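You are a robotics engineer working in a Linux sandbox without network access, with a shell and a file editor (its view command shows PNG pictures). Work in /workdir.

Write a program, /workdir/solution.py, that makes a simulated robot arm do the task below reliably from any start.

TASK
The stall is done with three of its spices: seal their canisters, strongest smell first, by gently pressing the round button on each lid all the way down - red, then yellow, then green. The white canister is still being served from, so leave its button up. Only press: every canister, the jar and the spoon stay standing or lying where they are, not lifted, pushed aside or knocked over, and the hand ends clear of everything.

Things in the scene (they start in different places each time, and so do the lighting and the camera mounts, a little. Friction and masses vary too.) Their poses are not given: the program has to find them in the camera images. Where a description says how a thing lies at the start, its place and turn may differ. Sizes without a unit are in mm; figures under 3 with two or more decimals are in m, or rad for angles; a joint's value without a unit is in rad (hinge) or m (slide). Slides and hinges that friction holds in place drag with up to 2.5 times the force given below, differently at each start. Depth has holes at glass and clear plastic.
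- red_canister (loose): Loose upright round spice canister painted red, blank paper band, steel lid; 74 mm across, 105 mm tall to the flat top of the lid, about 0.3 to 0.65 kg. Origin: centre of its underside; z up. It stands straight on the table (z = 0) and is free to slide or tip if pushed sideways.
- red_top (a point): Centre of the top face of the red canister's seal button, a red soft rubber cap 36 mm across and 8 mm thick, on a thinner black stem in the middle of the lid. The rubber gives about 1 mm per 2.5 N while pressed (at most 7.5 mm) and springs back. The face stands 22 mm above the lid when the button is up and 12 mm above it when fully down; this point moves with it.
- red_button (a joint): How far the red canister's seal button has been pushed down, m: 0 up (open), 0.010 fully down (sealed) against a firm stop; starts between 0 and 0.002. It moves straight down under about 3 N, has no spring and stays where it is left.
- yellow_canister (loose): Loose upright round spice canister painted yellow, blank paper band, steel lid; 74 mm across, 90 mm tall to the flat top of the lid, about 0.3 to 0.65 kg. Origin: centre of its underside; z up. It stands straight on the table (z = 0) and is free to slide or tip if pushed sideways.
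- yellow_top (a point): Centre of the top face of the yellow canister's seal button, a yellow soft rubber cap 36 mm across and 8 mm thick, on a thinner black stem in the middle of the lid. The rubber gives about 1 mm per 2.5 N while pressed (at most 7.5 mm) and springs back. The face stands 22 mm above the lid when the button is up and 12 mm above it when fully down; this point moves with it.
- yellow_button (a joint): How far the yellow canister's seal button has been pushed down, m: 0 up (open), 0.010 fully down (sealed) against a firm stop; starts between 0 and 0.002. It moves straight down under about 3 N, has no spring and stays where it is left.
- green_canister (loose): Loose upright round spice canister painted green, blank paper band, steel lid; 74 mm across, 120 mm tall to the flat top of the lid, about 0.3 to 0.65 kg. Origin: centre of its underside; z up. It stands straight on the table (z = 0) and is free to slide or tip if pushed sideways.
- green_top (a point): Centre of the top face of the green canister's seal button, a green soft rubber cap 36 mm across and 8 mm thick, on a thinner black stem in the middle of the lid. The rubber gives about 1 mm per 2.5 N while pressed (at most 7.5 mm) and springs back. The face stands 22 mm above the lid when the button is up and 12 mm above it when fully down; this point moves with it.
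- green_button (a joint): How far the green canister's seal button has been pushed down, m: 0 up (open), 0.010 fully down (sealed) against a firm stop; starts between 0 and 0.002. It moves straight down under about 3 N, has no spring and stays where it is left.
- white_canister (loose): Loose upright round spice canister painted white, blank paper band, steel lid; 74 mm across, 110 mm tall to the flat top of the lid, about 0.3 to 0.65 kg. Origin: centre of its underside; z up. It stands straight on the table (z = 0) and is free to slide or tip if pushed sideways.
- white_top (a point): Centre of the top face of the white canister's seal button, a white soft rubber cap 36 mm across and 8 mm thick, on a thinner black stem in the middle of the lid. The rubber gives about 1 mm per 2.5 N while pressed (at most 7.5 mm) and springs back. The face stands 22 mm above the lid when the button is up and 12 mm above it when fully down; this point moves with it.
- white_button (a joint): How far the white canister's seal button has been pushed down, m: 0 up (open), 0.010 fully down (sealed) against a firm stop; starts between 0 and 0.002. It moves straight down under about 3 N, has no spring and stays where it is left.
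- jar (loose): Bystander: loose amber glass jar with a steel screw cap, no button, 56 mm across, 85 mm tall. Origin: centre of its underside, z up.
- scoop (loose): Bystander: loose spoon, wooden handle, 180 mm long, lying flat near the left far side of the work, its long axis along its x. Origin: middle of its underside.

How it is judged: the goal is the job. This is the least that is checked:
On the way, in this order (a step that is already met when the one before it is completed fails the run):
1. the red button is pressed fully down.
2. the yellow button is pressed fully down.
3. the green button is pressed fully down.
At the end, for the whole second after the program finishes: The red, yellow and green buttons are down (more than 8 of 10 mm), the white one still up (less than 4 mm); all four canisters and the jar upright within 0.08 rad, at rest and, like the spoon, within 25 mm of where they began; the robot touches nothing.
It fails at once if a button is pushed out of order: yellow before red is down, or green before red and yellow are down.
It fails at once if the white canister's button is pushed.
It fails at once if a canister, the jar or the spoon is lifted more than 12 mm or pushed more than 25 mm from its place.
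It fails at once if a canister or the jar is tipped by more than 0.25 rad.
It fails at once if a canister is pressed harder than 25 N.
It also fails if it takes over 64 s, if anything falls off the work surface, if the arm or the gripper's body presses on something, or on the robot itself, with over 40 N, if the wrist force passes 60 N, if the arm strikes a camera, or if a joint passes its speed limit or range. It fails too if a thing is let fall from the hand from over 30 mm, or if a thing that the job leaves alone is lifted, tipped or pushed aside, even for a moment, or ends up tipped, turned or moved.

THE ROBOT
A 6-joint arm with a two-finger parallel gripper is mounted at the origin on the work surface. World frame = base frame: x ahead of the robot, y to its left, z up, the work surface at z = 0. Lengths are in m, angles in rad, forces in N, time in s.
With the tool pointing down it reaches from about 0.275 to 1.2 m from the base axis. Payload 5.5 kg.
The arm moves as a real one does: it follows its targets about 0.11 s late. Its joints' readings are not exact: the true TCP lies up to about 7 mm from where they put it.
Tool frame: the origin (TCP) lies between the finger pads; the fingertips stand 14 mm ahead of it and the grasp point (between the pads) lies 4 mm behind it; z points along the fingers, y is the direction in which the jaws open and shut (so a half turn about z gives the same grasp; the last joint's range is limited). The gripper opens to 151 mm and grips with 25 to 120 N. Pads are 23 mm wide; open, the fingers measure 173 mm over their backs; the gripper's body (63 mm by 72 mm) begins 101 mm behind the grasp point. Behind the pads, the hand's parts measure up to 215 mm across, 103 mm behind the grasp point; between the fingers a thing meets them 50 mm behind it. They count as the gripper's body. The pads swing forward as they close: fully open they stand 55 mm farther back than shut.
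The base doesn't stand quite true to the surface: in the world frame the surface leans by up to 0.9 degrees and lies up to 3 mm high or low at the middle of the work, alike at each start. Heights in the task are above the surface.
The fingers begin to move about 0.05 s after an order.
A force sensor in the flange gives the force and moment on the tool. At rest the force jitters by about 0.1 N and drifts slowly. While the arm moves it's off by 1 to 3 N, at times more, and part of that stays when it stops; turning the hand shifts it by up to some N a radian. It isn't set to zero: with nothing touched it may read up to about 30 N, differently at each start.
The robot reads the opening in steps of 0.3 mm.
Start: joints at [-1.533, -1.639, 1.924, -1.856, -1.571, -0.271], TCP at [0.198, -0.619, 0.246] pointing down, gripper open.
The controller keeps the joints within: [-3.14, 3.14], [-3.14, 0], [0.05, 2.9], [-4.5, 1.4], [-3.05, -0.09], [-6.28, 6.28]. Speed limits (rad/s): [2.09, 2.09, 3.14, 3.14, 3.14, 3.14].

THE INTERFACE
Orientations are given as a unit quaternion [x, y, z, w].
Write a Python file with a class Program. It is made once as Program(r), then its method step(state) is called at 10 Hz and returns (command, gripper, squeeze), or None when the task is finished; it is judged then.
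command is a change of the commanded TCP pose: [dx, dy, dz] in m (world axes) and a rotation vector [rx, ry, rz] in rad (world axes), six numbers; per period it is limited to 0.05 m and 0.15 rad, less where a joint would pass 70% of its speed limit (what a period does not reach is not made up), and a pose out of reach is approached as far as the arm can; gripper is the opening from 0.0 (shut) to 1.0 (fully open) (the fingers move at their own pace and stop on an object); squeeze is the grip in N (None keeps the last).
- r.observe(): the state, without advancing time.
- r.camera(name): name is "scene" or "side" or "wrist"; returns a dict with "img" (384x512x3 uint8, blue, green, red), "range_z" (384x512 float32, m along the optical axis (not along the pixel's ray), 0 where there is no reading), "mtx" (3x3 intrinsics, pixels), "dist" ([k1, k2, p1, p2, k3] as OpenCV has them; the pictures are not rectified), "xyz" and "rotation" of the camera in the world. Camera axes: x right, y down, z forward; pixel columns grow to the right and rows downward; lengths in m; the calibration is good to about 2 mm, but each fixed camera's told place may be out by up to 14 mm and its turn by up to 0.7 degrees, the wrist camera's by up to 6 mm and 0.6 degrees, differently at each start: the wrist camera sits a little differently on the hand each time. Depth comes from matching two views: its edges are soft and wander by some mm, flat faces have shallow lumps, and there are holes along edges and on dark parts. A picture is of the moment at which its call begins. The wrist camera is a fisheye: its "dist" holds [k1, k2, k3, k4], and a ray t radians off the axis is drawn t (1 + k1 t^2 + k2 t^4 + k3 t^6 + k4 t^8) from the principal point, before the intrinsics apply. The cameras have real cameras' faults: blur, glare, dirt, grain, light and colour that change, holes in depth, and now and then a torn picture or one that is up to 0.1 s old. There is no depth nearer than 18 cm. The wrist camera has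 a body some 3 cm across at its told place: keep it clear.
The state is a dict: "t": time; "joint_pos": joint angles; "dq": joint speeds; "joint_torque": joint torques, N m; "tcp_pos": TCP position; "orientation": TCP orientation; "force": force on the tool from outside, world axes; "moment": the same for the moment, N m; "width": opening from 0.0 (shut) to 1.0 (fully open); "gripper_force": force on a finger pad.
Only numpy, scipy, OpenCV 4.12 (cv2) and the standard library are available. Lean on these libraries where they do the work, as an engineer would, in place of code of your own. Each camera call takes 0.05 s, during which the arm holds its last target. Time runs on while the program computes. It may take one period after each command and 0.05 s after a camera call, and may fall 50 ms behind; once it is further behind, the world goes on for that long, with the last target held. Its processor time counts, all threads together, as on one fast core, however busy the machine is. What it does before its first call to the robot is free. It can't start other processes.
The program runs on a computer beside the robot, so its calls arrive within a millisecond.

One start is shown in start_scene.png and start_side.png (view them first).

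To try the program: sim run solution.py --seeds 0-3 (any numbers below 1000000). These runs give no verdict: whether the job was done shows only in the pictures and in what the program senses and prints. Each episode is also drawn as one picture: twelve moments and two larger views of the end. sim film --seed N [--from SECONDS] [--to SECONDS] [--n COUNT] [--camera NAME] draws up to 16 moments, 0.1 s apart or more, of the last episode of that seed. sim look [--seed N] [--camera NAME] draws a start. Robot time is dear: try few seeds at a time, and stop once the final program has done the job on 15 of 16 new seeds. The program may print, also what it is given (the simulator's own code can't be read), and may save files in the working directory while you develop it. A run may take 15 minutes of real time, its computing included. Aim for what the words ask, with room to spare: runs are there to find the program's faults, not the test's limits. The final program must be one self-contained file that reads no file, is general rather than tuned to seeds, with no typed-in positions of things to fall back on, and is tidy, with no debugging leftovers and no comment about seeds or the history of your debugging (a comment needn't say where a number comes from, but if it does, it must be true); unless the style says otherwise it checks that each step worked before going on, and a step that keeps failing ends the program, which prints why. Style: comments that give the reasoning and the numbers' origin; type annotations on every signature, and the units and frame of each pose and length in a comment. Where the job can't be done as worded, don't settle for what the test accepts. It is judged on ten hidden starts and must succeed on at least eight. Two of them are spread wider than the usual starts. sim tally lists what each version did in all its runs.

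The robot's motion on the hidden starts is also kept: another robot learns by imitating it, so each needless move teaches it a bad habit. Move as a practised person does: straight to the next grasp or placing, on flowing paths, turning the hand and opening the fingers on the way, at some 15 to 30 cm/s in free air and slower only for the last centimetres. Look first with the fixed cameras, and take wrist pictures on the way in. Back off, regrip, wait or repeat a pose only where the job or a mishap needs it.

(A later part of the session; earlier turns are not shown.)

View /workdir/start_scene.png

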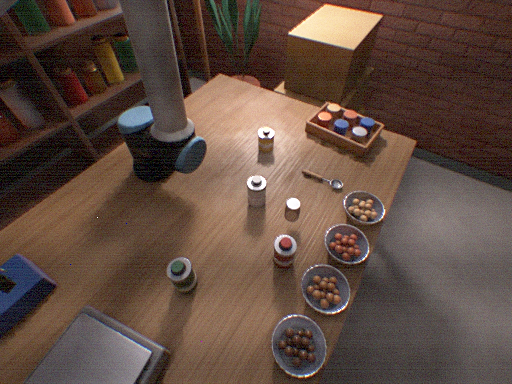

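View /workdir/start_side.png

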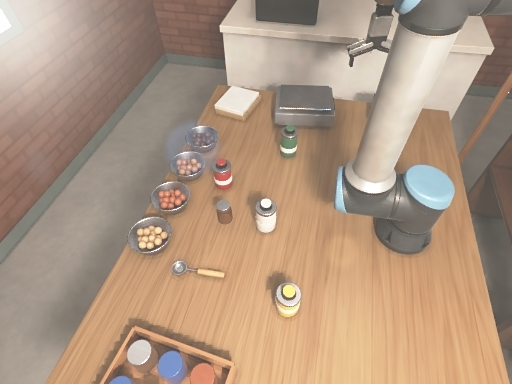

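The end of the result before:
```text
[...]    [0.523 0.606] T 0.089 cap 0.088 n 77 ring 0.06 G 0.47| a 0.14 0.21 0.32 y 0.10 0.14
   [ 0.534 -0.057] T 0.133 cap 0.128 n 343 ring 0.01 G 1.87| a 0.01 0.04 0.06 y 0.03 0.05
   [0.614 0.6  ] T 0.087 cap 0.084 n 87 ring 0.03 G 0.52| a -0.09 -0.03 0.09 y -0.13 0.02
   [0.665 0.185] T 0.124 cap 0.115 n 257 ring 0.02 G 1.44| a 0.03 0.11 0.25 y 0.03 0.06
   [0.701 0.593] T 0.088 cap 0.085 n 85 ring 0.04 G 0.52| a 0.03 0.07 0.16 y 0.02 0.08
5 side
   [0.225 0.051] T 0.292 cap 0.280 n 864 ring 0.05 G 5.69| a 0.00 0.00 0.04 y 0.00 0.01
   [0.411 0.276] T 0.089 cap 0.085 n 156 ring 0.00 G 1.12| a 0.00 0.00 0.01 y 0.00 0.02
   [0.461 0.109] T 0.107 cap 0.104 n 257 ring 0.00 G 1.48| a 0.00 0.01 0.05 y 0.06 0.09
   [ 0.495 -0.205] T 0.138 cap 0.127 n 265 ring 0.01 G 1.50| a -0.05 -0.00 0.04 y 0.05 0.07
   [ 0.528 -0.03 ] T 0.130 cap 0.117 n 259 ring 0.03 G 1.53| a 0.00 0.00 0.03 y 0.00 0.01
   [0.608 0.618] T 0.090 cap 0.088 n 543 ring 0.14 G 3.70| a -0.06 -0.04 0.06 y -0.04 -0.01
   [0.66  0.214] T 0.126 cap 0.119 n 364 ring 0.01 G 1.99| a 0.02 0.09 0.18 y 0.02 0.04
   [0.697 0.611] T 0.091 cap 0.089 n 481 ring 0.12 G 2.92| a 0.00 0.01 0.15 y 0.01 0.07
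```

```bash
cd /workdir; cat > dev/hover.py <<'E'
import pickle, numpy as np
from scipy.spatial.transform import Rotation as R
T=[(0.542,-0.083,0.127),(0.553,0.21,0.112),(0.49,-0.289,0.142)]
class Program:
    def __init__(s,r):
        s.r=r;s.g=s.run();s.log=[];s.pics=[]
    def step(s,st):
        s.st=st;s.log.append(st)
        return next(s.g,None)
    def snap(s,n='wrist'):
        st=s.r.observe();c=s.r.camera(n);c['st']=st;c['name']=n;s.pics.append(c)
    def run(s):
        p=s.st['tcp_pos'].copy();first=True
        for x,y,h in T:
            g=np.array([x,y,0.195]);n=int(np.linalg.norm(g-p)/0.017)+3
            u=np.linspace(0,1,n+1);u=u*u*(3-2*u)
            for i in range(n):
                du=u[i+1]-u[i]
                if i>=n-7: s.snap()
                yield np.r_[(g-p)*du,0,0,1.26*du*first],0.0,25.
            p=g;first=False
            for i in range(4):
                s.snap()
                yield np.array([0,0,-(0.195-h-0.014-0.014)/4,0,0,0]),0.,None
            for i in range(3): yield np.zeros(6),0.,None
            s.snap();s.snap('side');s.snap('scene')
            for i in range(3): yield np.array([0,0,(0.195-h-0.028)/3,0,0,0]),0.,None
        pickle.dump((s.log,s.pics),open('/workdir/data/hover.pkl','wb'))
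E
sim run dev/hover.py --seeds 0
cat > dev/showh.py <<'E'
import pickle,cv2,numpy as np
log,pics=pickle.load(open('data/hover.pkl','rb'))
for s in log: print(round(s['t'],2),s['tcp_pos'].round(4),s['force'].round(1),round(s['width'],3),s['joint_pos'][5].round(2))
w=[p for p in pics if p['name']=='wrist']
ims=[w[i]['img'] for i in (0,3,6,11,12,15,18,23,24,27,30,35)]
cv2.imwrite('pics/h.png',np.vstack([np.hstack(ims[i:i+4]) for i in (0,4,8)]))
def dz(c):
    z=c['range_z']; zz=cv2.applyColorMap(np.clip((z-0.18)/0.25*255,0,255).astype('u1'),cv2.COLORMAP_TURBO); zz[z==0]=0;return zz
o=[p for p in pics if p['name']!='wrist']
cv2.imwrite('pics/h2.png',np.vstack([np.hstack([dz(w[i]) for i in (15,18,23)]),np.hstack([o[i]['img'] for i in (0,2,3)])]))
E
python3 dev/showh.py
```

View /workdir/pics/h.png

View /workdir/pics/h2.png

```text
seed 0: ran (15.69 s, 0.09 s of it while the program computed)
  peaks (forces smoothed over 0.04 s; joint_speed as a share of its limit): {'wrist_N': 2.64, 'joint_speed': 0.22}
seed 0 drawn, picture: /workdir/pics/film_7_0.png
1 run
0.0 [ 0.1975 -0.6193  0.246 ] [ 2.5  4.3 -7.2] 1.0 -0.27
0.1 [ 0.1977 -0.6191  0.246 ] [ 2.2  4.  -7. ] 0.971 -0.27
0.2 [ 0.1985 -0.6178  0.2459] [ 1.   4.5 -7.5] 0.891 -0.27
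0.3 [ 0.2004 -0.6148  0.2456] [ 1.2  3.5 -6.8] 0.788 -0.28
0.4 [ 0.2034 -0.6101  0.2451] [ 1.2  3.7 -6.6] 0.664 -0.28
0.5 [ 0.2076 -0.6036  0.2445] [ 1.7  3.7 -7.2] 0.534 -0.29
0.6 [ 0.2128 -0.5955  0.2438] [ 0.8  3.4 -7.4] 0.428 -0.3
0.7 [ 0.219  -0.586   0.2429] [ 0.3  3.7 -7.4] 0.322 -0.31
0.8 [ 0.226  -0.575   0.2418] [ 0.5  4.3 -8. ] 0.216 -0.32
0.9 [ 0.234  -0.5627  0.2406] [ 0.4  3.3 -7.7] 0.109 -0.34
1.0 [ 0.2426 -0.5493  0.2394] [ 0.8  4.2 -8.3] 0.007 -0.35
1.1 [ 0.252  -0.5347  0.238 ] [ 0.6  4.  -7.8] 0.0 -0.37
1.2 [ 0.2621 -0.5191  0.2365] [ 1.5  5.3 -8. ] 0.0 -0.38
1.3 [ 0.2727 -0.5026  0.235 ] [-1.7  3.8 -7.6] -0.0 -0.4
1.4 [ 0.2838 -0.4853  0.2333] [-0.3  6.1 -8. ] 0.0 -0.41
1.5 [ 0.2954 -0.4674  0.2316] [-0.3  5.6 -7.4] 0.0 -0.42
1.6 [ 0.3073 -0.4488  0.2298] [-0.8  5.4 -7.1] -0.0 -0.43
1.7 [ 0.3196 -0.4297  0.2281] [-1.4  3.8 -7.4] -0.0 -0.45
1.8 [ 0.3321 -0.4102  0.2262] [-2.6  4.3 -7.8] 0.0 -0.46
1.9 [ 0.3448 -0.3905  0.2243] [-1.2  3.1 -7.3] 0.0 -0.46
2.0 [ 0.3577 -0.3705  0.2224] [-2.3  3.4 -7.1] 0.0 -0.47
2.1 [ 0.3706 -0.3504  0.2205] [-3.   3.4 -6.2] 0.0 -0.48
2.2 [ 0.3834 -0.3304  0.2185] [-4.8  3.  -7.2] 0.0 -0.48
2.3 [ 0.3962 -0.3104  0.2166] [-3.4  4.7 -6.3] 0.0 -0.48
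2.4 [ 0.409  -0.2907  0.2148] [-3.4  2.9 -8.5] 0.0 -0.48
2.5 [ 0.4214 -0.2712  0.2129] [-4.5  2.7 -7.9] -0.0 -0.48
2.6 [ 0.4337 -0.2522  0.2111] [-4.7  1.3 -7.7] 0.0 -0.48
2.7 [ 0.4455 -0.2336  0.2093] [-4.4  3.5 -8.8] 0.0 -0.48
2.8 [ 0.457  -0.2157  0.2076] [-3.3  2.  -9. ] -0.0 -0.48
2.9 [ 0.4681 -0.1985  0.206 ] [-4.   1.  -6.8] 0.0 -0.48
3.0 [ 0.4786 -0.182   0.2044] [-5.7 -0.5 -6.8] -0.0 -0.48
3.1 [ 0.4885 -0.1665  0.203 ] [-4.   2.9 -6.7] -0.0 -0.47
3.2 [ 0.4978 -0.152   0.2016] [-5.9  0.7 -7.6] -0.0 -0.47
3.3 [ 0.5064 -0.1386  0.2003] [-5.3  0.6 -8.1] 0.0 -0.47
3.54 [ 0.5157 -0.1241  0.1989] [-6.  -0.7 -8.7] 0.0 -0.47
3.69 [ 0.5221 -0.1141  0.198 ] [-6.4 -0.6 -7.3] 0.0 -0.47
3.84 [ 0.5281 -0.1048  0.1971] [-5.9  0.1 -7. ] 0.0 -0.47
3.99 [ 0.533  -0.0971  0.1963] [-6.5  1.  -6.6] 0.0 -0.47
4.14 [ 0.5369 -0.0909  0.1957] [-6.2 -0.9 -7.7] 0.0 -0.47
4.29 [ 0.5397 -0.0865  0.1953] [-6.3  0.2 -7.6] 0.0 -0.47
4.44 [ 0.5414 -0.0839  0.1951] [-5.9  0.1 -7.6] 0.0 -0.47
4.59 [ 0.5423 -0.0832  0.193 ] [-5.4  0.4 -6.2] 0.0 -0.47
4.74 [ 0.5421 -0.0831  0.1834] [-5.6 -0.2 -5.9] -0.0 -0.47
4.89 [ 0.5421 -0.0831  0.1733] [-5.5  0.6 -5.9] 0.0 -0.47
5.04 [ 0.5421 -0.0831  0.1634] [-5.7 -0.1 -6.2] 0.0 -0.47
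5.14 [ 0.5418 -0.0829  0.1566] [-7.  -0.  -9.9] -0.0 -0.47
5.24 [ 0.5418 -0.0829  0.155 ] [-6.   0.2 -6.8] 0.0 -0.47
5.34 [ 0.542 -0.083  0.155] [-5.9  0.4 -6.7] 0.0 -0.47
5.59 [ 0.5416 -0.0828  0.1577] [-7.2  1.2 -9. ] -0.0 -0.47
5.69 [ 0.5418 -0.0829  0.1689] [-5.5  0.6 -7. ] 0.0 -0.47
5.79 [ 0.542  -0.083   0.1821] [-5.2 -0.6 -7.3] -0.0 -0.47
5.89 [ 0.5425 -0.0827  0.1928] [-5.6 -0.9 -5.3] 0.0 -0.47
5.99 [ 0.5424 -0.08    0.195 ] [-5.1  0.7 -7.3] 0.0 -0.47
6.09 [ 0.5425 -0.0737  0.1951] [-5.3  0.1 -8. ] 0.0 -0.46
6.19 [ 0.5428 -0.0641  0.195 ] [-6.  -1.4 -7.2] 0.0 -0.44
6.29 [ 0.5433 -0.0514  0.195 ] [-6.9 -1.4 -6.5] 0.0 -0.42
6.39 [ 0.5439 -0.0361  0.195 ] [-5.9 -0.8 -7.8] 0.0 -0.39
6.49 [ 0.5446 -0.0186  0.195 ] [-7.2 -0.2 -8.8] 0.0 -0.36
6.59 [0.5454 0.0006 0.195 ] [-6.4 -0.9 -8.4] 0.0 -0.32
6.69 [0.5461 0.0212 0.195 ] [-3.1  0.1 -6.7] 0.0 -0.28
6.79 [0.5469 0.0425 0.195 ] [-6.  -0.6 -7.8] 0.0 -0.24
6.89 [0.5478 0.0644 0.1951] [-5.8 -0.6 -5.3] -0.0 -0.2
6.99 [0.5486 0.0861 0.195 ] [-5.2 -0.2 -6.9] 0.0 -0.16
7.09 [0.5494 0.1075 0.195 ] [-6.7  1.  -6.5] -0.0 -0.12
7.24 [0.5501 0.1305 0.195 ] [-5.3 -0.5 -8.7] 0.0 -0.08
7.39 [0.5508 0.1496 0.195 ] [-6.2 -0.5 -5.7] 0.0 -0.04
7.54 [0.5514 0.1667 0.195 ] [-5.6  0.2 -7.9] 0.0 -0.01
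7.69 [0.552  0.1815 0.195 ] [-6.3 -0.2 -7.1] 0.0 0.02
7.84 [0.5524 0.1936 0.195 ] [-5.4 -0.2 -7. ] 0.0 0.04
7.99 [0.5527 0.2026 0.195 ] [-6.7 -0.8 -7.6] 0.0 0.05
8.14 [0.5529 0.208  0.195 ] [-6.2  0.2 -7.1] 0.0 0.06
8.29 [0.5535 0.2099 0.1923] [-5.   0.4 -5.2] 0.0 0.07
8.44 [0.5532 0.21   0.179 ] [-6.5  0.2 -5.6] 0.0 0.07
8.59 [0.5532 0.21   0.1653] [-5.7  0.5 -6.6] 0.0 0.07
8.74 [0.5532 0.21   0.1515] [-4.8  0.7 -5.3] 0.0 0.07
8.84 [0.5527 0.21   0.1422] [-6.4  0.8 -9.1] 0.0 0.07
8.94 [0.5528 0.2099 0.1401] [-6.   0.3 -7.3] 0.0 0.07
9.04 [0.553 0.21  0.14 ] [-6.2  0.3 -6.8] 0.0 0.07
9.29 [0.5524 0.2099 0.1437] [ -5.1   0.2 -11.3] 0.0 0.07
9.39 [0.5528 0.21   0.1591] [-7.2  0.3 -7.4] 0.0 0.07
9.49 [0.5531 0.21   0.1773] [-7.1  0.9 -7.3] 0.0 0.07
9.59 [0.5537 0.2097 0.192 ] [-4.4  0.5 -4.3] -0.0 0.07
9.69 [0.5531 0.2078 0.195 ] [-5.3  0.9 -7.5] -0.0 0.06
9.79 [0.5523 0.2036 0.1951] [-6.1  1.8 -7.5] -0.0 0.05
9.89 [0.5514 0.1967 0.1951] [-6.9  1.1 -7.4] -0.0 0.04
9.99 [0.5502 0.1876 0.195 ] [-6.8  2.9 -8.4] -0.0 0.03
10.09 [0.5488 0.1762 0.195 ] [-5.   1.6 -7. ] -0.0 0.01
10.19 [0.5471 0.1629 0.195 ] [-6.2  2.9 -7. ] -0.0 -0.02
10.29 [0.5452 0.1477 0.195 ] [-5.7  1.  -7. ] -0.0 -0.05
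10.39 [0.5432 0.1309 0.195 ] [-5.6  1.9 -8.3] 0.0 -0.08
10.49 [0.5409 0.1126 0.195 ] [-5.2  0.  -7.5] 0.0 -0.11
10.59 [0.5384 0.0931 0.195 ] [-5.4  1.5 -6.7] -0.0 -0.15
10.69 [0.5359 0.0725 0.195 ] [-4.1  0.7 -5.8] -0.0 -0.19
10.79 [0.5332 0.0509 0.1951] [-8.1 -1.  -6.9] -0.0 -0.23
10.89 [0.5304 0.0287 0.195 ] [-4.6  0.1 -7.5] -0.0 -0.28
10.99 [0.5275 0.0059 0.195 ] [-5.8  1.  -7.9] 0.0 -0.32
11.09 [ 0.5246 -0.0172  0.195 ] [-5.3 -0.7 -7.6] 0.0 -0.37
11.19 [ 0.5217 -0.0405  0.1951] [-7.3  2.2 -8.2] -0.0 -0.41
11.29 [ 0.5187 -0.0638  0.195 ] [-6.9  0.2 -7.3] 0.0 -0.46
11.39 [ 0.5158 -0.087   0.195 ] [-5.7  0.5 -7.8] -0.0 -0.5
11.49 [ 0.5129 -0.1097  0.1951] [ -6.1   1.9 -10. ] 0.0 -0.55
11.59 [ 0.5101 -0.1319  0.195 ] [-6.5  1.7 -6.8] 0.0 -0.59
11.69 [ 0.5074 -0.1533  0.195 ] [-6.2 -0.7 -5.9] 0.0 -0.63
11.79 [ 0.5048 -0.1739  0.195 ] [-6.4  0.3 -7.3] 0.0 -0.66
11.89 [ 0.5023 -0.1933  0.195 ] [-5.1 -0.8 -8.5] -0.0 -0.69
11.99 [ 0.5    -0.2114  0.195 ] [-5.4  1.  -7.7] 0.0 -0.72
12.14 [ 0.4975 -0.2302  0.195 ] [-4.9  1.7 -8.1] -0.0 -0.75
12.29 [ 0.4956 -0.2451  0.195 ] [-5.6  2.5 -7.9] -0.0 -0.78
12.44 [ 0.4939 -0.2581  0.195 ] [-6.4  2.9 -6.9] -0.0 -0.8
12.59 [ 0.4926 -0.269   0.195 ] [-6.   2.5 -7.5] -0.0 -0.81
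12.74 [ 0.4915 -0.2777  0.195 ] [-5.8  1.4 -6.8] 0.0 -0.83
12.89 [ 0.4906 -0.284   0.195 ] [-6.1  0.9 -7.5] 0.0 -0.83
13.04 [ 0.4902 -0.2877  0.195 ] [-5.3  0.8 -7. ] 0.0 -0.84
13.19 [ 0.4902 -0.2891  0.1937] [-5.5  1.1 -5.9] 0.0 -0.84
13.34 [ 0.4901 -0.2891  0.1878] [-5.9  0.7 -6.1] 0.0 -0.84
13.49 [ 0.49   -0.289   0.1815] [-6.7  1.  -6.5] 0.0 -0.84
13.64 [ 0.49   -0.2891  0.1752] [-6.2  0.  -7.1] 0.0 -0.84
13.74 [ 0.4899 -0.2889  0.171 ] [-5.7  0.7 -7.6] 0.0 -0.84
13.84 [ 0.4899 -0.2889  0.1701] [-5.7  0.6 -7.1] 0.0 -0.84
13.94 [ 0.49  -0.289  0.17 ] [-6.   0.9 -6.8] 0.0 -0.84
14.19 [ 0.4898 -0.2888  0.1717] [-6.   0.5 -8.5] -0.0 -0.84
14.29 [ 0.4899 -0.2889  0.1787] [-5.5  1.2 -7.8] 0.0 -0.84
14.39 [ 0.49  -0.289  0.187] [-5.6 -0.  -7.9] 0.0 -0.84
```

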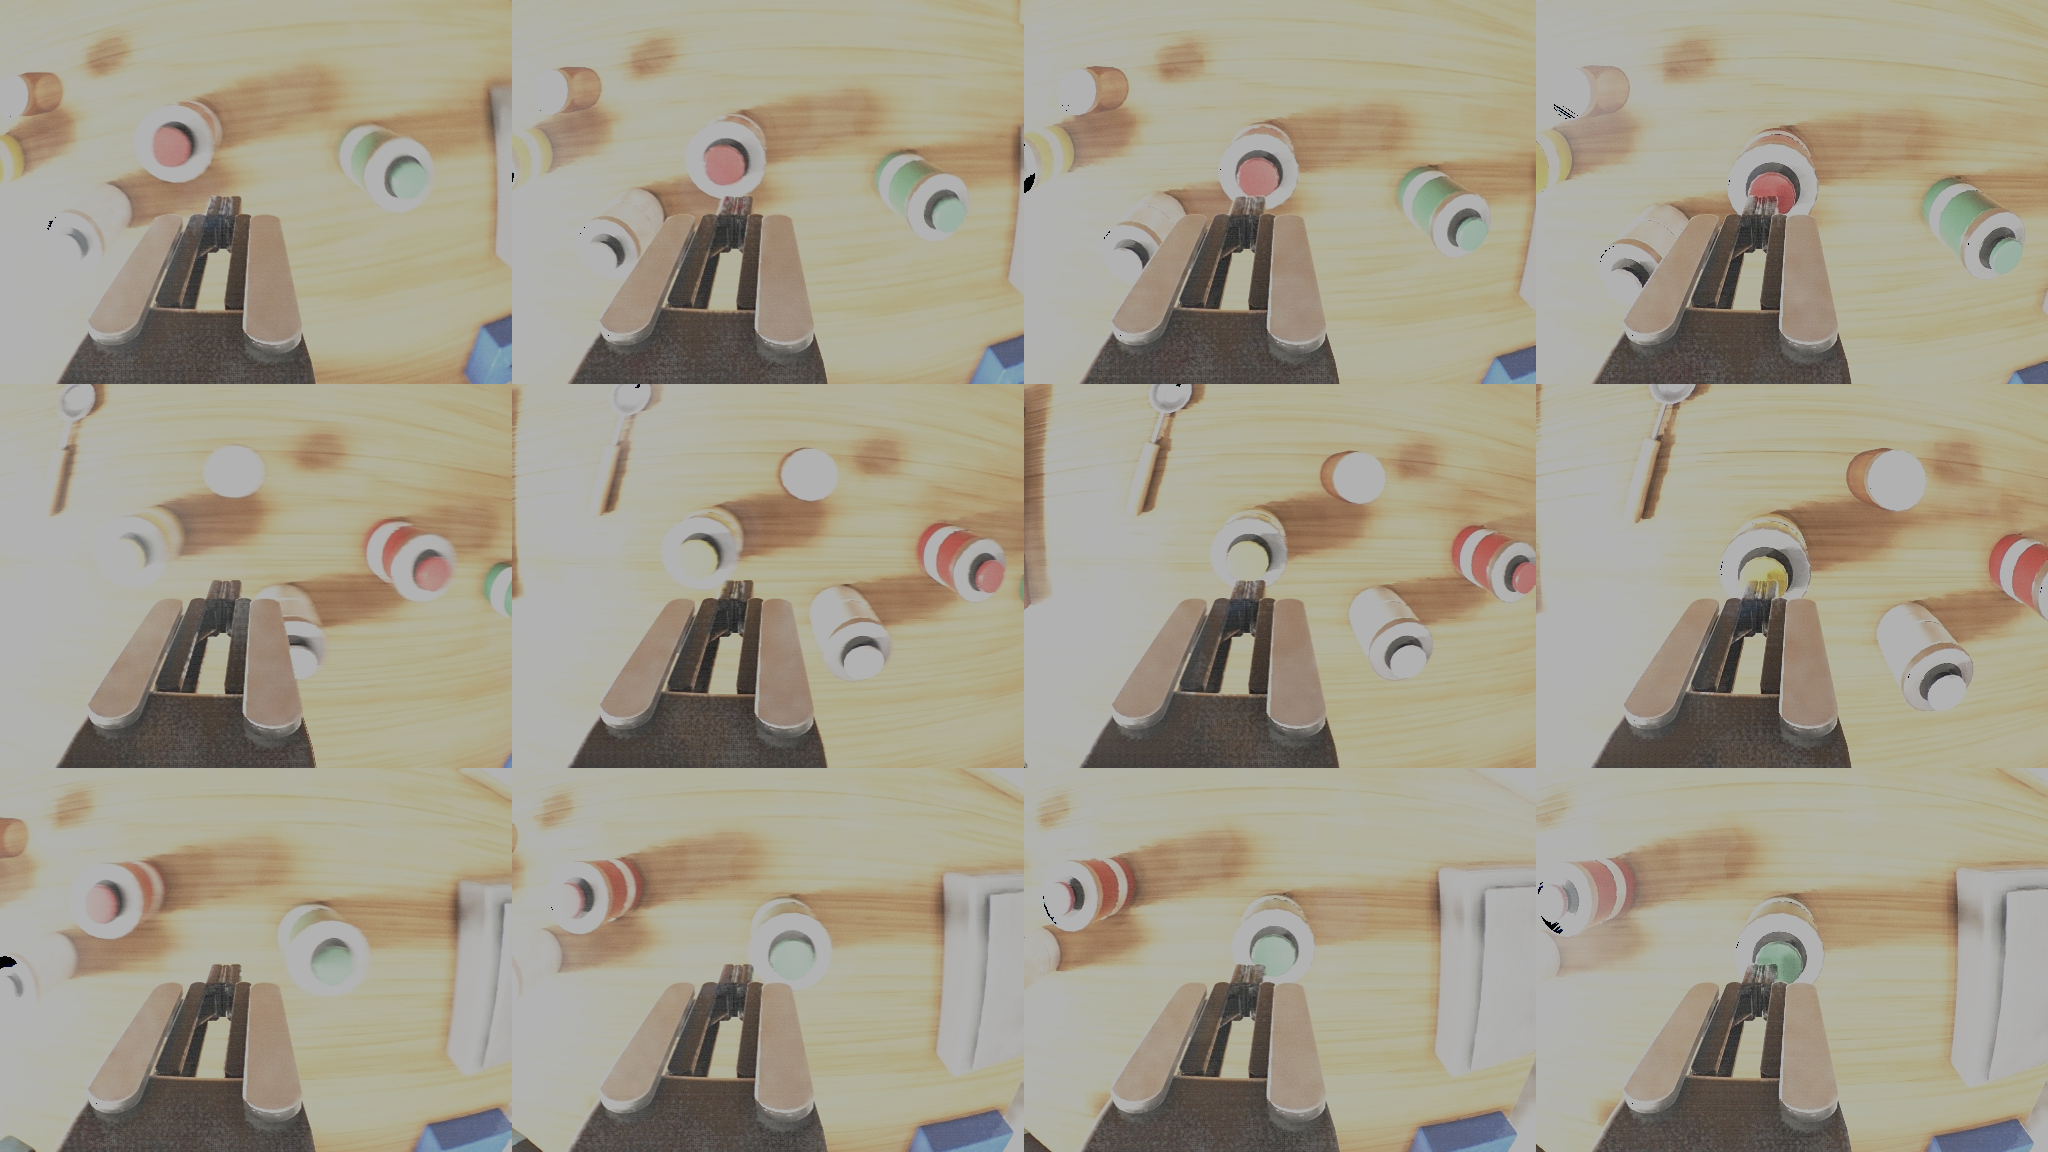

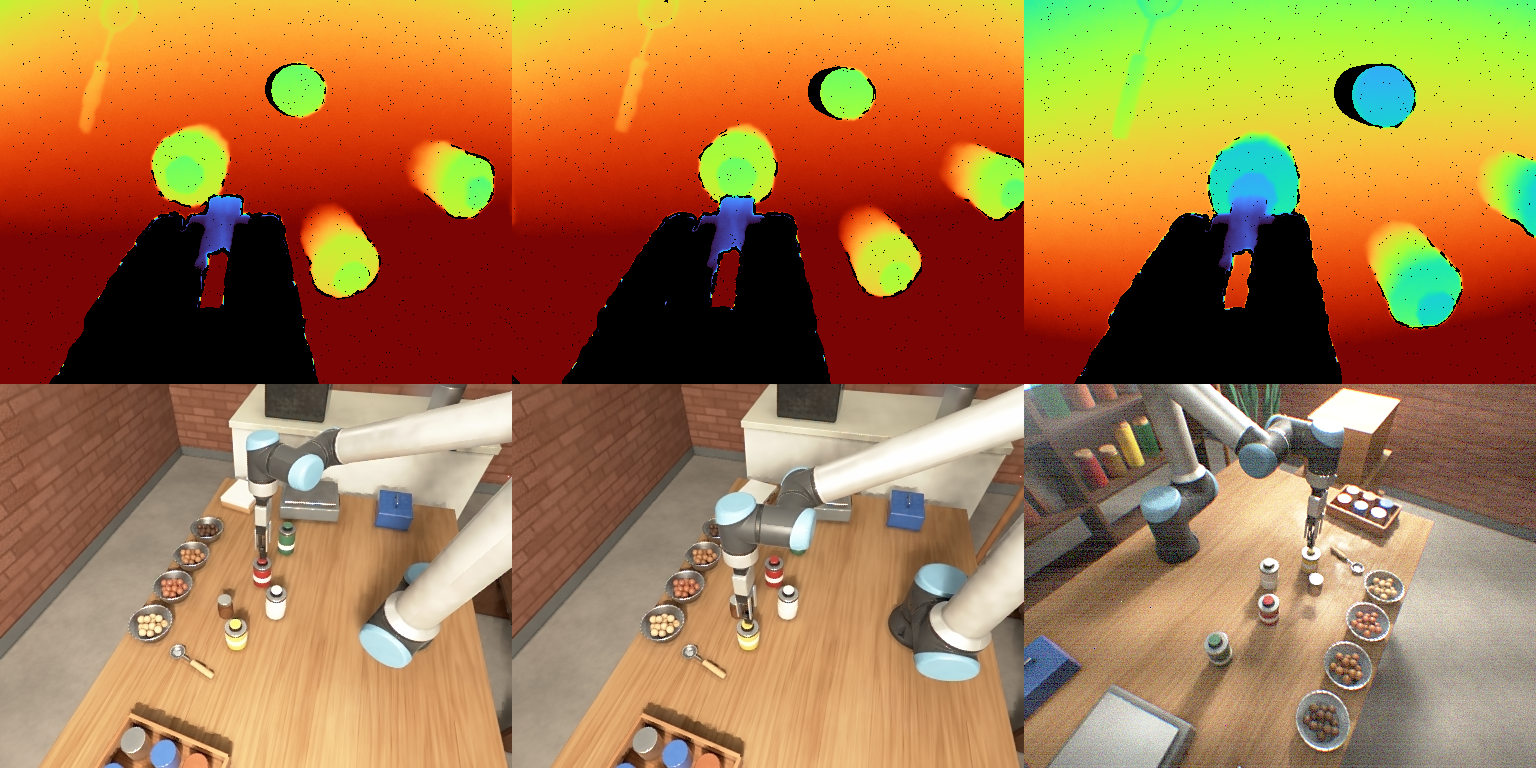

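```bash
cd /workdir; cat > dev/wr.py <<'E'
import pickle,cv2,numpy as np,time
from scipy.spatial.transform import Rotation as R
log,pics=pickle.load(open('data/hover.pkl','rb'))
w=[p for p in pics if p['name']=='wrist']
c=w[0]
u,v=np.meshgrid(np.arange(512.),np.arange(384.))
t=time.time()
p=cv2.fisheye.undistortPoints(np.stack([u,v],-1).reshape(-1,1,2),c['mtx'],c['dist']).reshape(384,512,2)
print(time.time()-t)
rays=np.dstack([p,np.ones((384,512))])
T=[(0.542,-0.083,0.127),(0.553,0.21,0.112),(0.49,-0.289,0.142)]
views=[]
for i,c in enumerate(w):
    ok=c['range_z']>0
    P=(rays*c['range_z'][...,None])[ok]@R.from_quat(c['rotation']).as_matrix().T+c['xyz']
    Rt=R.from_quat(c['st']['orientation']).as_matrix()
    Q=(P-c['st']['tcp_pos'])@Rt
    if i in (0,5,20):print('cam in tool',((c['xyz']-c['st']['tcp_pos'])@Rt).round(4))
    f=Q[(abs(Q[:,0])<0.03)&(abs(Q[:,1])<0.03)&(Q[:,2]>-0.008)&(Q[:,2]<0.03)]
    g=f[f[:,2]<0.006]
    x,y,h=T[i//12]
    near=P[(np.linalg.norm(P[:,:2]-[x,y],axis=1)<0.05)&(abs(P[:,2]-h+0.011)<0.025)]
    lid=np.median(near[:,2]);cap=near[(near[:,2]>lid+0.012)&(near[:,2]<lid+0.03)]
    L=near[near[:,2]>lid-0.004]
    print(i,'cap',(cap.mean(0)*1e3).round(1),len(cap),'top %.1f lid %.1f'%(np.median(cap[:,2])*1e3,lid*1e3),'rad %.1f'%(1e3*np.percentile(np.linalg.norm(cap[:,:2]-cap[:,:2].mean(0),axis=1),95)),'| fing',len(g),(np.median(g,0)*1e3).round(1),(np.percentile(g[:,1],[3,97])*1e3).round(1),(np.percentile(f[:,2],97)*1e3).round(1))
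    if i in(0,6,14,18,30):
        im=np.zeros((1000,400,3),'u1')
        F=Q[(abs(Q[:,0])<0.04)&(abs(Q[:,1])<0.04)&(Q[:,2]>-0.05)&(Q[:,2]<0.05)]
        for a,o in((0,0),(1,500)):
            im[((F[:,2]+.05)*5000).astype(int)+o,((F[:,a]+.04)*5000).astype(int)]=255
            cv2.rectangle(im,(200-57,o),(257,o+320),(0,0,255))
        im2=np.zeros((400,400,3),'u1')
        N=near-[x,y,lid];col=cv2.applyColorMap(np.clip((N[:,2]+0.01)/0.04*255,0,255).astype('u1')[:,None],cv2.COLORMAP_TURBO)[:,0]
        for n,cc in zip(N,col):cv2.circle(im2,(int(n[0]*4000+200),int(n[1]*4000+200)),1,cc.tolist(),-1)
        views.append(np.vstack([im,im2]))
cv2.imwrite('pics/wr.png',np.hstack(views))
E
python3 dev/wr.py
```

View /workdir/pics/wr.png

```text
0.01506352424621582
cam in tool [ 0.0821  0.0221 -0.209 ]
0 cap [546.4 -91.  130.8] 1190 top 131.2 lid 112.4 rad 17.2 | fing 213 [ 8.8  1.1 -2.4] [-11.9  12.3] 21.8
1 cap [546.  -91.  130.8] 1259 top 131.2 lid 112.4 rad 17.5 | fing 205 [ 8.8  1.  -1.8] [-12.2  11.8] 25.5
2 cap [545.9 -90.7 130.9] 1242 top 131.3 lid 112.3 rad 17.2 | fing 219 [ 6.7  5.8 -2.4] [-13.1  16.6] 22.6
3 cap [546.1 -90.1 130.8] 1232 top 131.2 lid 112.3 rad 17.3 | fing 201 [ 9.1  1.  -2.2] [-24.6  11.6] 19.1
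4 cap [545.6 -90.8 130.6] 1250 top 131.0 lid 112.5 rad 17.2 | fing 208 [ 9.1  0.8 -2.2] [-18.6  11.7] 24.6
cam in tool [ 0.0821  0.0221 -0.209 ]
5 cap [546.  -90.  130.7] 1296 top 131.1 lid 112.5 rad 17.2 | fing 186 [ 9.2  1.5 -1.9] [-8.4 11.9] 22.0
6 cap [546.5 -90.2 130.7] 1237 top 131.0 lid 112.3 rad 17.0 | fing 214 [ 8.8  1.3 -2.1] [-16.6  12.4] 22.8
7 cap [546.9 -90.3 130.8] 1197 top 131.1 lid 112.2 rad 16.8 | fing 212 [ 8.7  1.9 -2.1] [-11.7  11.9] 23.7
8 cap [547.7 -90.2 130.7] 1143 top 130.9 lid 112.1 rad 16.9 | fing 240 [ 9.4  1.6 -2.5] [-10.   12.5] 18.2
9 cap [548.3 -90.6 130.8] 1175 top 130.9 lid 112.1 rad 17.5 | fing 214 [ 9.1  0.6 -2. ] [-10.   12.1] 25.9
10 cap [549.3 -91.2 130.8] 1175 top 130.9 lid 112.0 rad 17.8 | fing 224 [ 9.   1.7 -2. ] [-8.7 14.8] 26.7
11 cap [550.9 -92.4 130.8] 1170 top 130.9 lid 111.8 rad 18.1 | fing 243 [ 9.2  1.6 -1.9] [-10.  17.] 28.1
12 cap [558.6 206.7 119.4] 974 top 119.9 lid 100.6 rad 17.5 | fing 211 [ 9.2  1.4 -2.3] [-18.   12.3] 22.7
13 cap [558.1 207.7 119.5] 1016 top 120.0 lid 100.6 rad 17.4 | fing 212 [ 9.   1.9 -2.1] [-10.1  18.4] 24.7
14 cap [558.2 207.8 119.2] 1077 top 119.7 lid 100.5 rad 17.4 | fing 214 [ 9.1  1.7 -2.3] [-17.   12.6] 16.4
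15 cap [557.9 208.3 119.1] 1101 top 119.5 lid 100.5 rad 17.2 | fing 206 [ 9.3  2.3 -2.1] [-8.8 14.2] 18.7
16 cap [557.8 207.9 119.2] 1149 top 119.6 lid 100.4 rad 17.6 | fing 214 [ 9.1  1.2 -2.6] [-11.2  11.7] 24.7
17 cap [557.6 208.1 119. ] 1140 top 119.4 lid 100.4 rad 17.2 | fing 207 [ 9.1  1.1 -1.9] [-9.6 11.6] 19.4
18 cap [557.3 208.4 118.9] 1191 top 119.2 lid 100.4 rad 17.4 | fing 189 [ 8.9  1.5 -1.6] [-8.7 13.9] 18.6
19 cap [557.8 208.4 118.8] 1199 top 119.1 lid 100.4 rad 17.5 | fing 204 [ 8.9  1.8 -2.5] [-12.6  14.4] 19.8
cam in tool [ 0.0821  0.022  -0.2089]
20 cap [557.8 208.6 118.8] 1173 top 119.1 lid 100.3 rad 17.2 | fing 227 [ 9.1  0.6 -2.1] [-24.5  11.5] 21.4
21 cap [559.5 208.5 118.9] 1201 top 119.0 lid 100.1 rad 17.5 | fing 227 [ 8.9  1.4 -2.3] [-10.8  12.3] 26.9
22 cap [560.8 207.4 118.8] 1139 top 119.1 lid 99.9 rad 17.6 | fing 212 [ 9.   0.3 -1.8] [-11.7  12.2] 22.8
23 cap [563.1 206.8 118.8] 1032 top 119.0 lid 99.8 rad 19.5 | fing 248 [ 8.9  1.7 -1.3] [-10.1  12.9] 28.3
24 cap [ 492.5 -299.3  143.6] 1200 top 144.0 lid 124.3 rad 17.3 | fing 210 [ 9.3  0.5 -3.1] [-18.2  12. ] 22.4
25 cap [ 492.5 -299.9  143.7] 1267 top 144.1 lid 124.6 rad 17.6 | fing 207 [ 9.7 -3.5 -2.5] [-14.7   8.9] 25.5
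26 cap [ 493.1 -299.8  143.8] 1328 top 144.2 lid 124.8 rad 17.7 | fing 202 [ 9.   1.4 -2.3] [-10.1  12.6] 19.2
27 cap [ 492.8 -300.3  143.7] 1382 top 144.1 lid 124.9 rad 17.7 | fing 207 [ 8.9  1.5 -1.9] [-11.9  12. ] 23.1
28 cap [ 492.5 -300.6  144.1] 1401 top 144.4 lid 125.0 rad 18.1 | fing 213 [ 9.1  1.3 -2. ] [-11.1  18.1] 24.3
29 cap [ 493.  -301.   144.2] 1408 top 144.5 lid 125.1 rad 18.0 | fing 207 [ 9.3  1.6 -2. ] [-10.2  15.5] 24.2
30 cap [ 494.  -301.2  144.3] 1322 top 144.6 lid 125.1 rad 18.0 | fing 223 [ 9.   1.6 -2.2] [-20.9  12.1] 25.8
31 cap [ 494.3 -301.4  144.3] 1286 top 144.6 lid 125.1 rad 17.8 | fing 211 [ 9.1  1.2 -2.1] [-17.1  14.8] 25.5
32 cap [ 495.  -301.6  144.3] 1233 top 144.6 lid 125.0 rad 17.6 | fing 204 [ 9.   1.1 -2.2] [-17.4  12.1] 24.6
33 cap [ 495.1 -302.1  144.4] 1281 top 144.6 lid 125.0 rad 18.4 | fing 218 [ 9.   1.3 -2.1] [-9.6 12.1] 25.7
34 cap [ 495.4 -302.8  144.4] 1298 top 144.5 lid 125.0 rad 18.0 | fing 212 [ 8.9  1.7 -2. ] [-8.2 12.9] 28.2
35 cap [ 496.7 -303.3  144.5] 1238 top 144.6 lid 124.9 rad 17.5 | fing 236 [ 9.   2.3 -1.7] [-10.   14.3] 28.2
```

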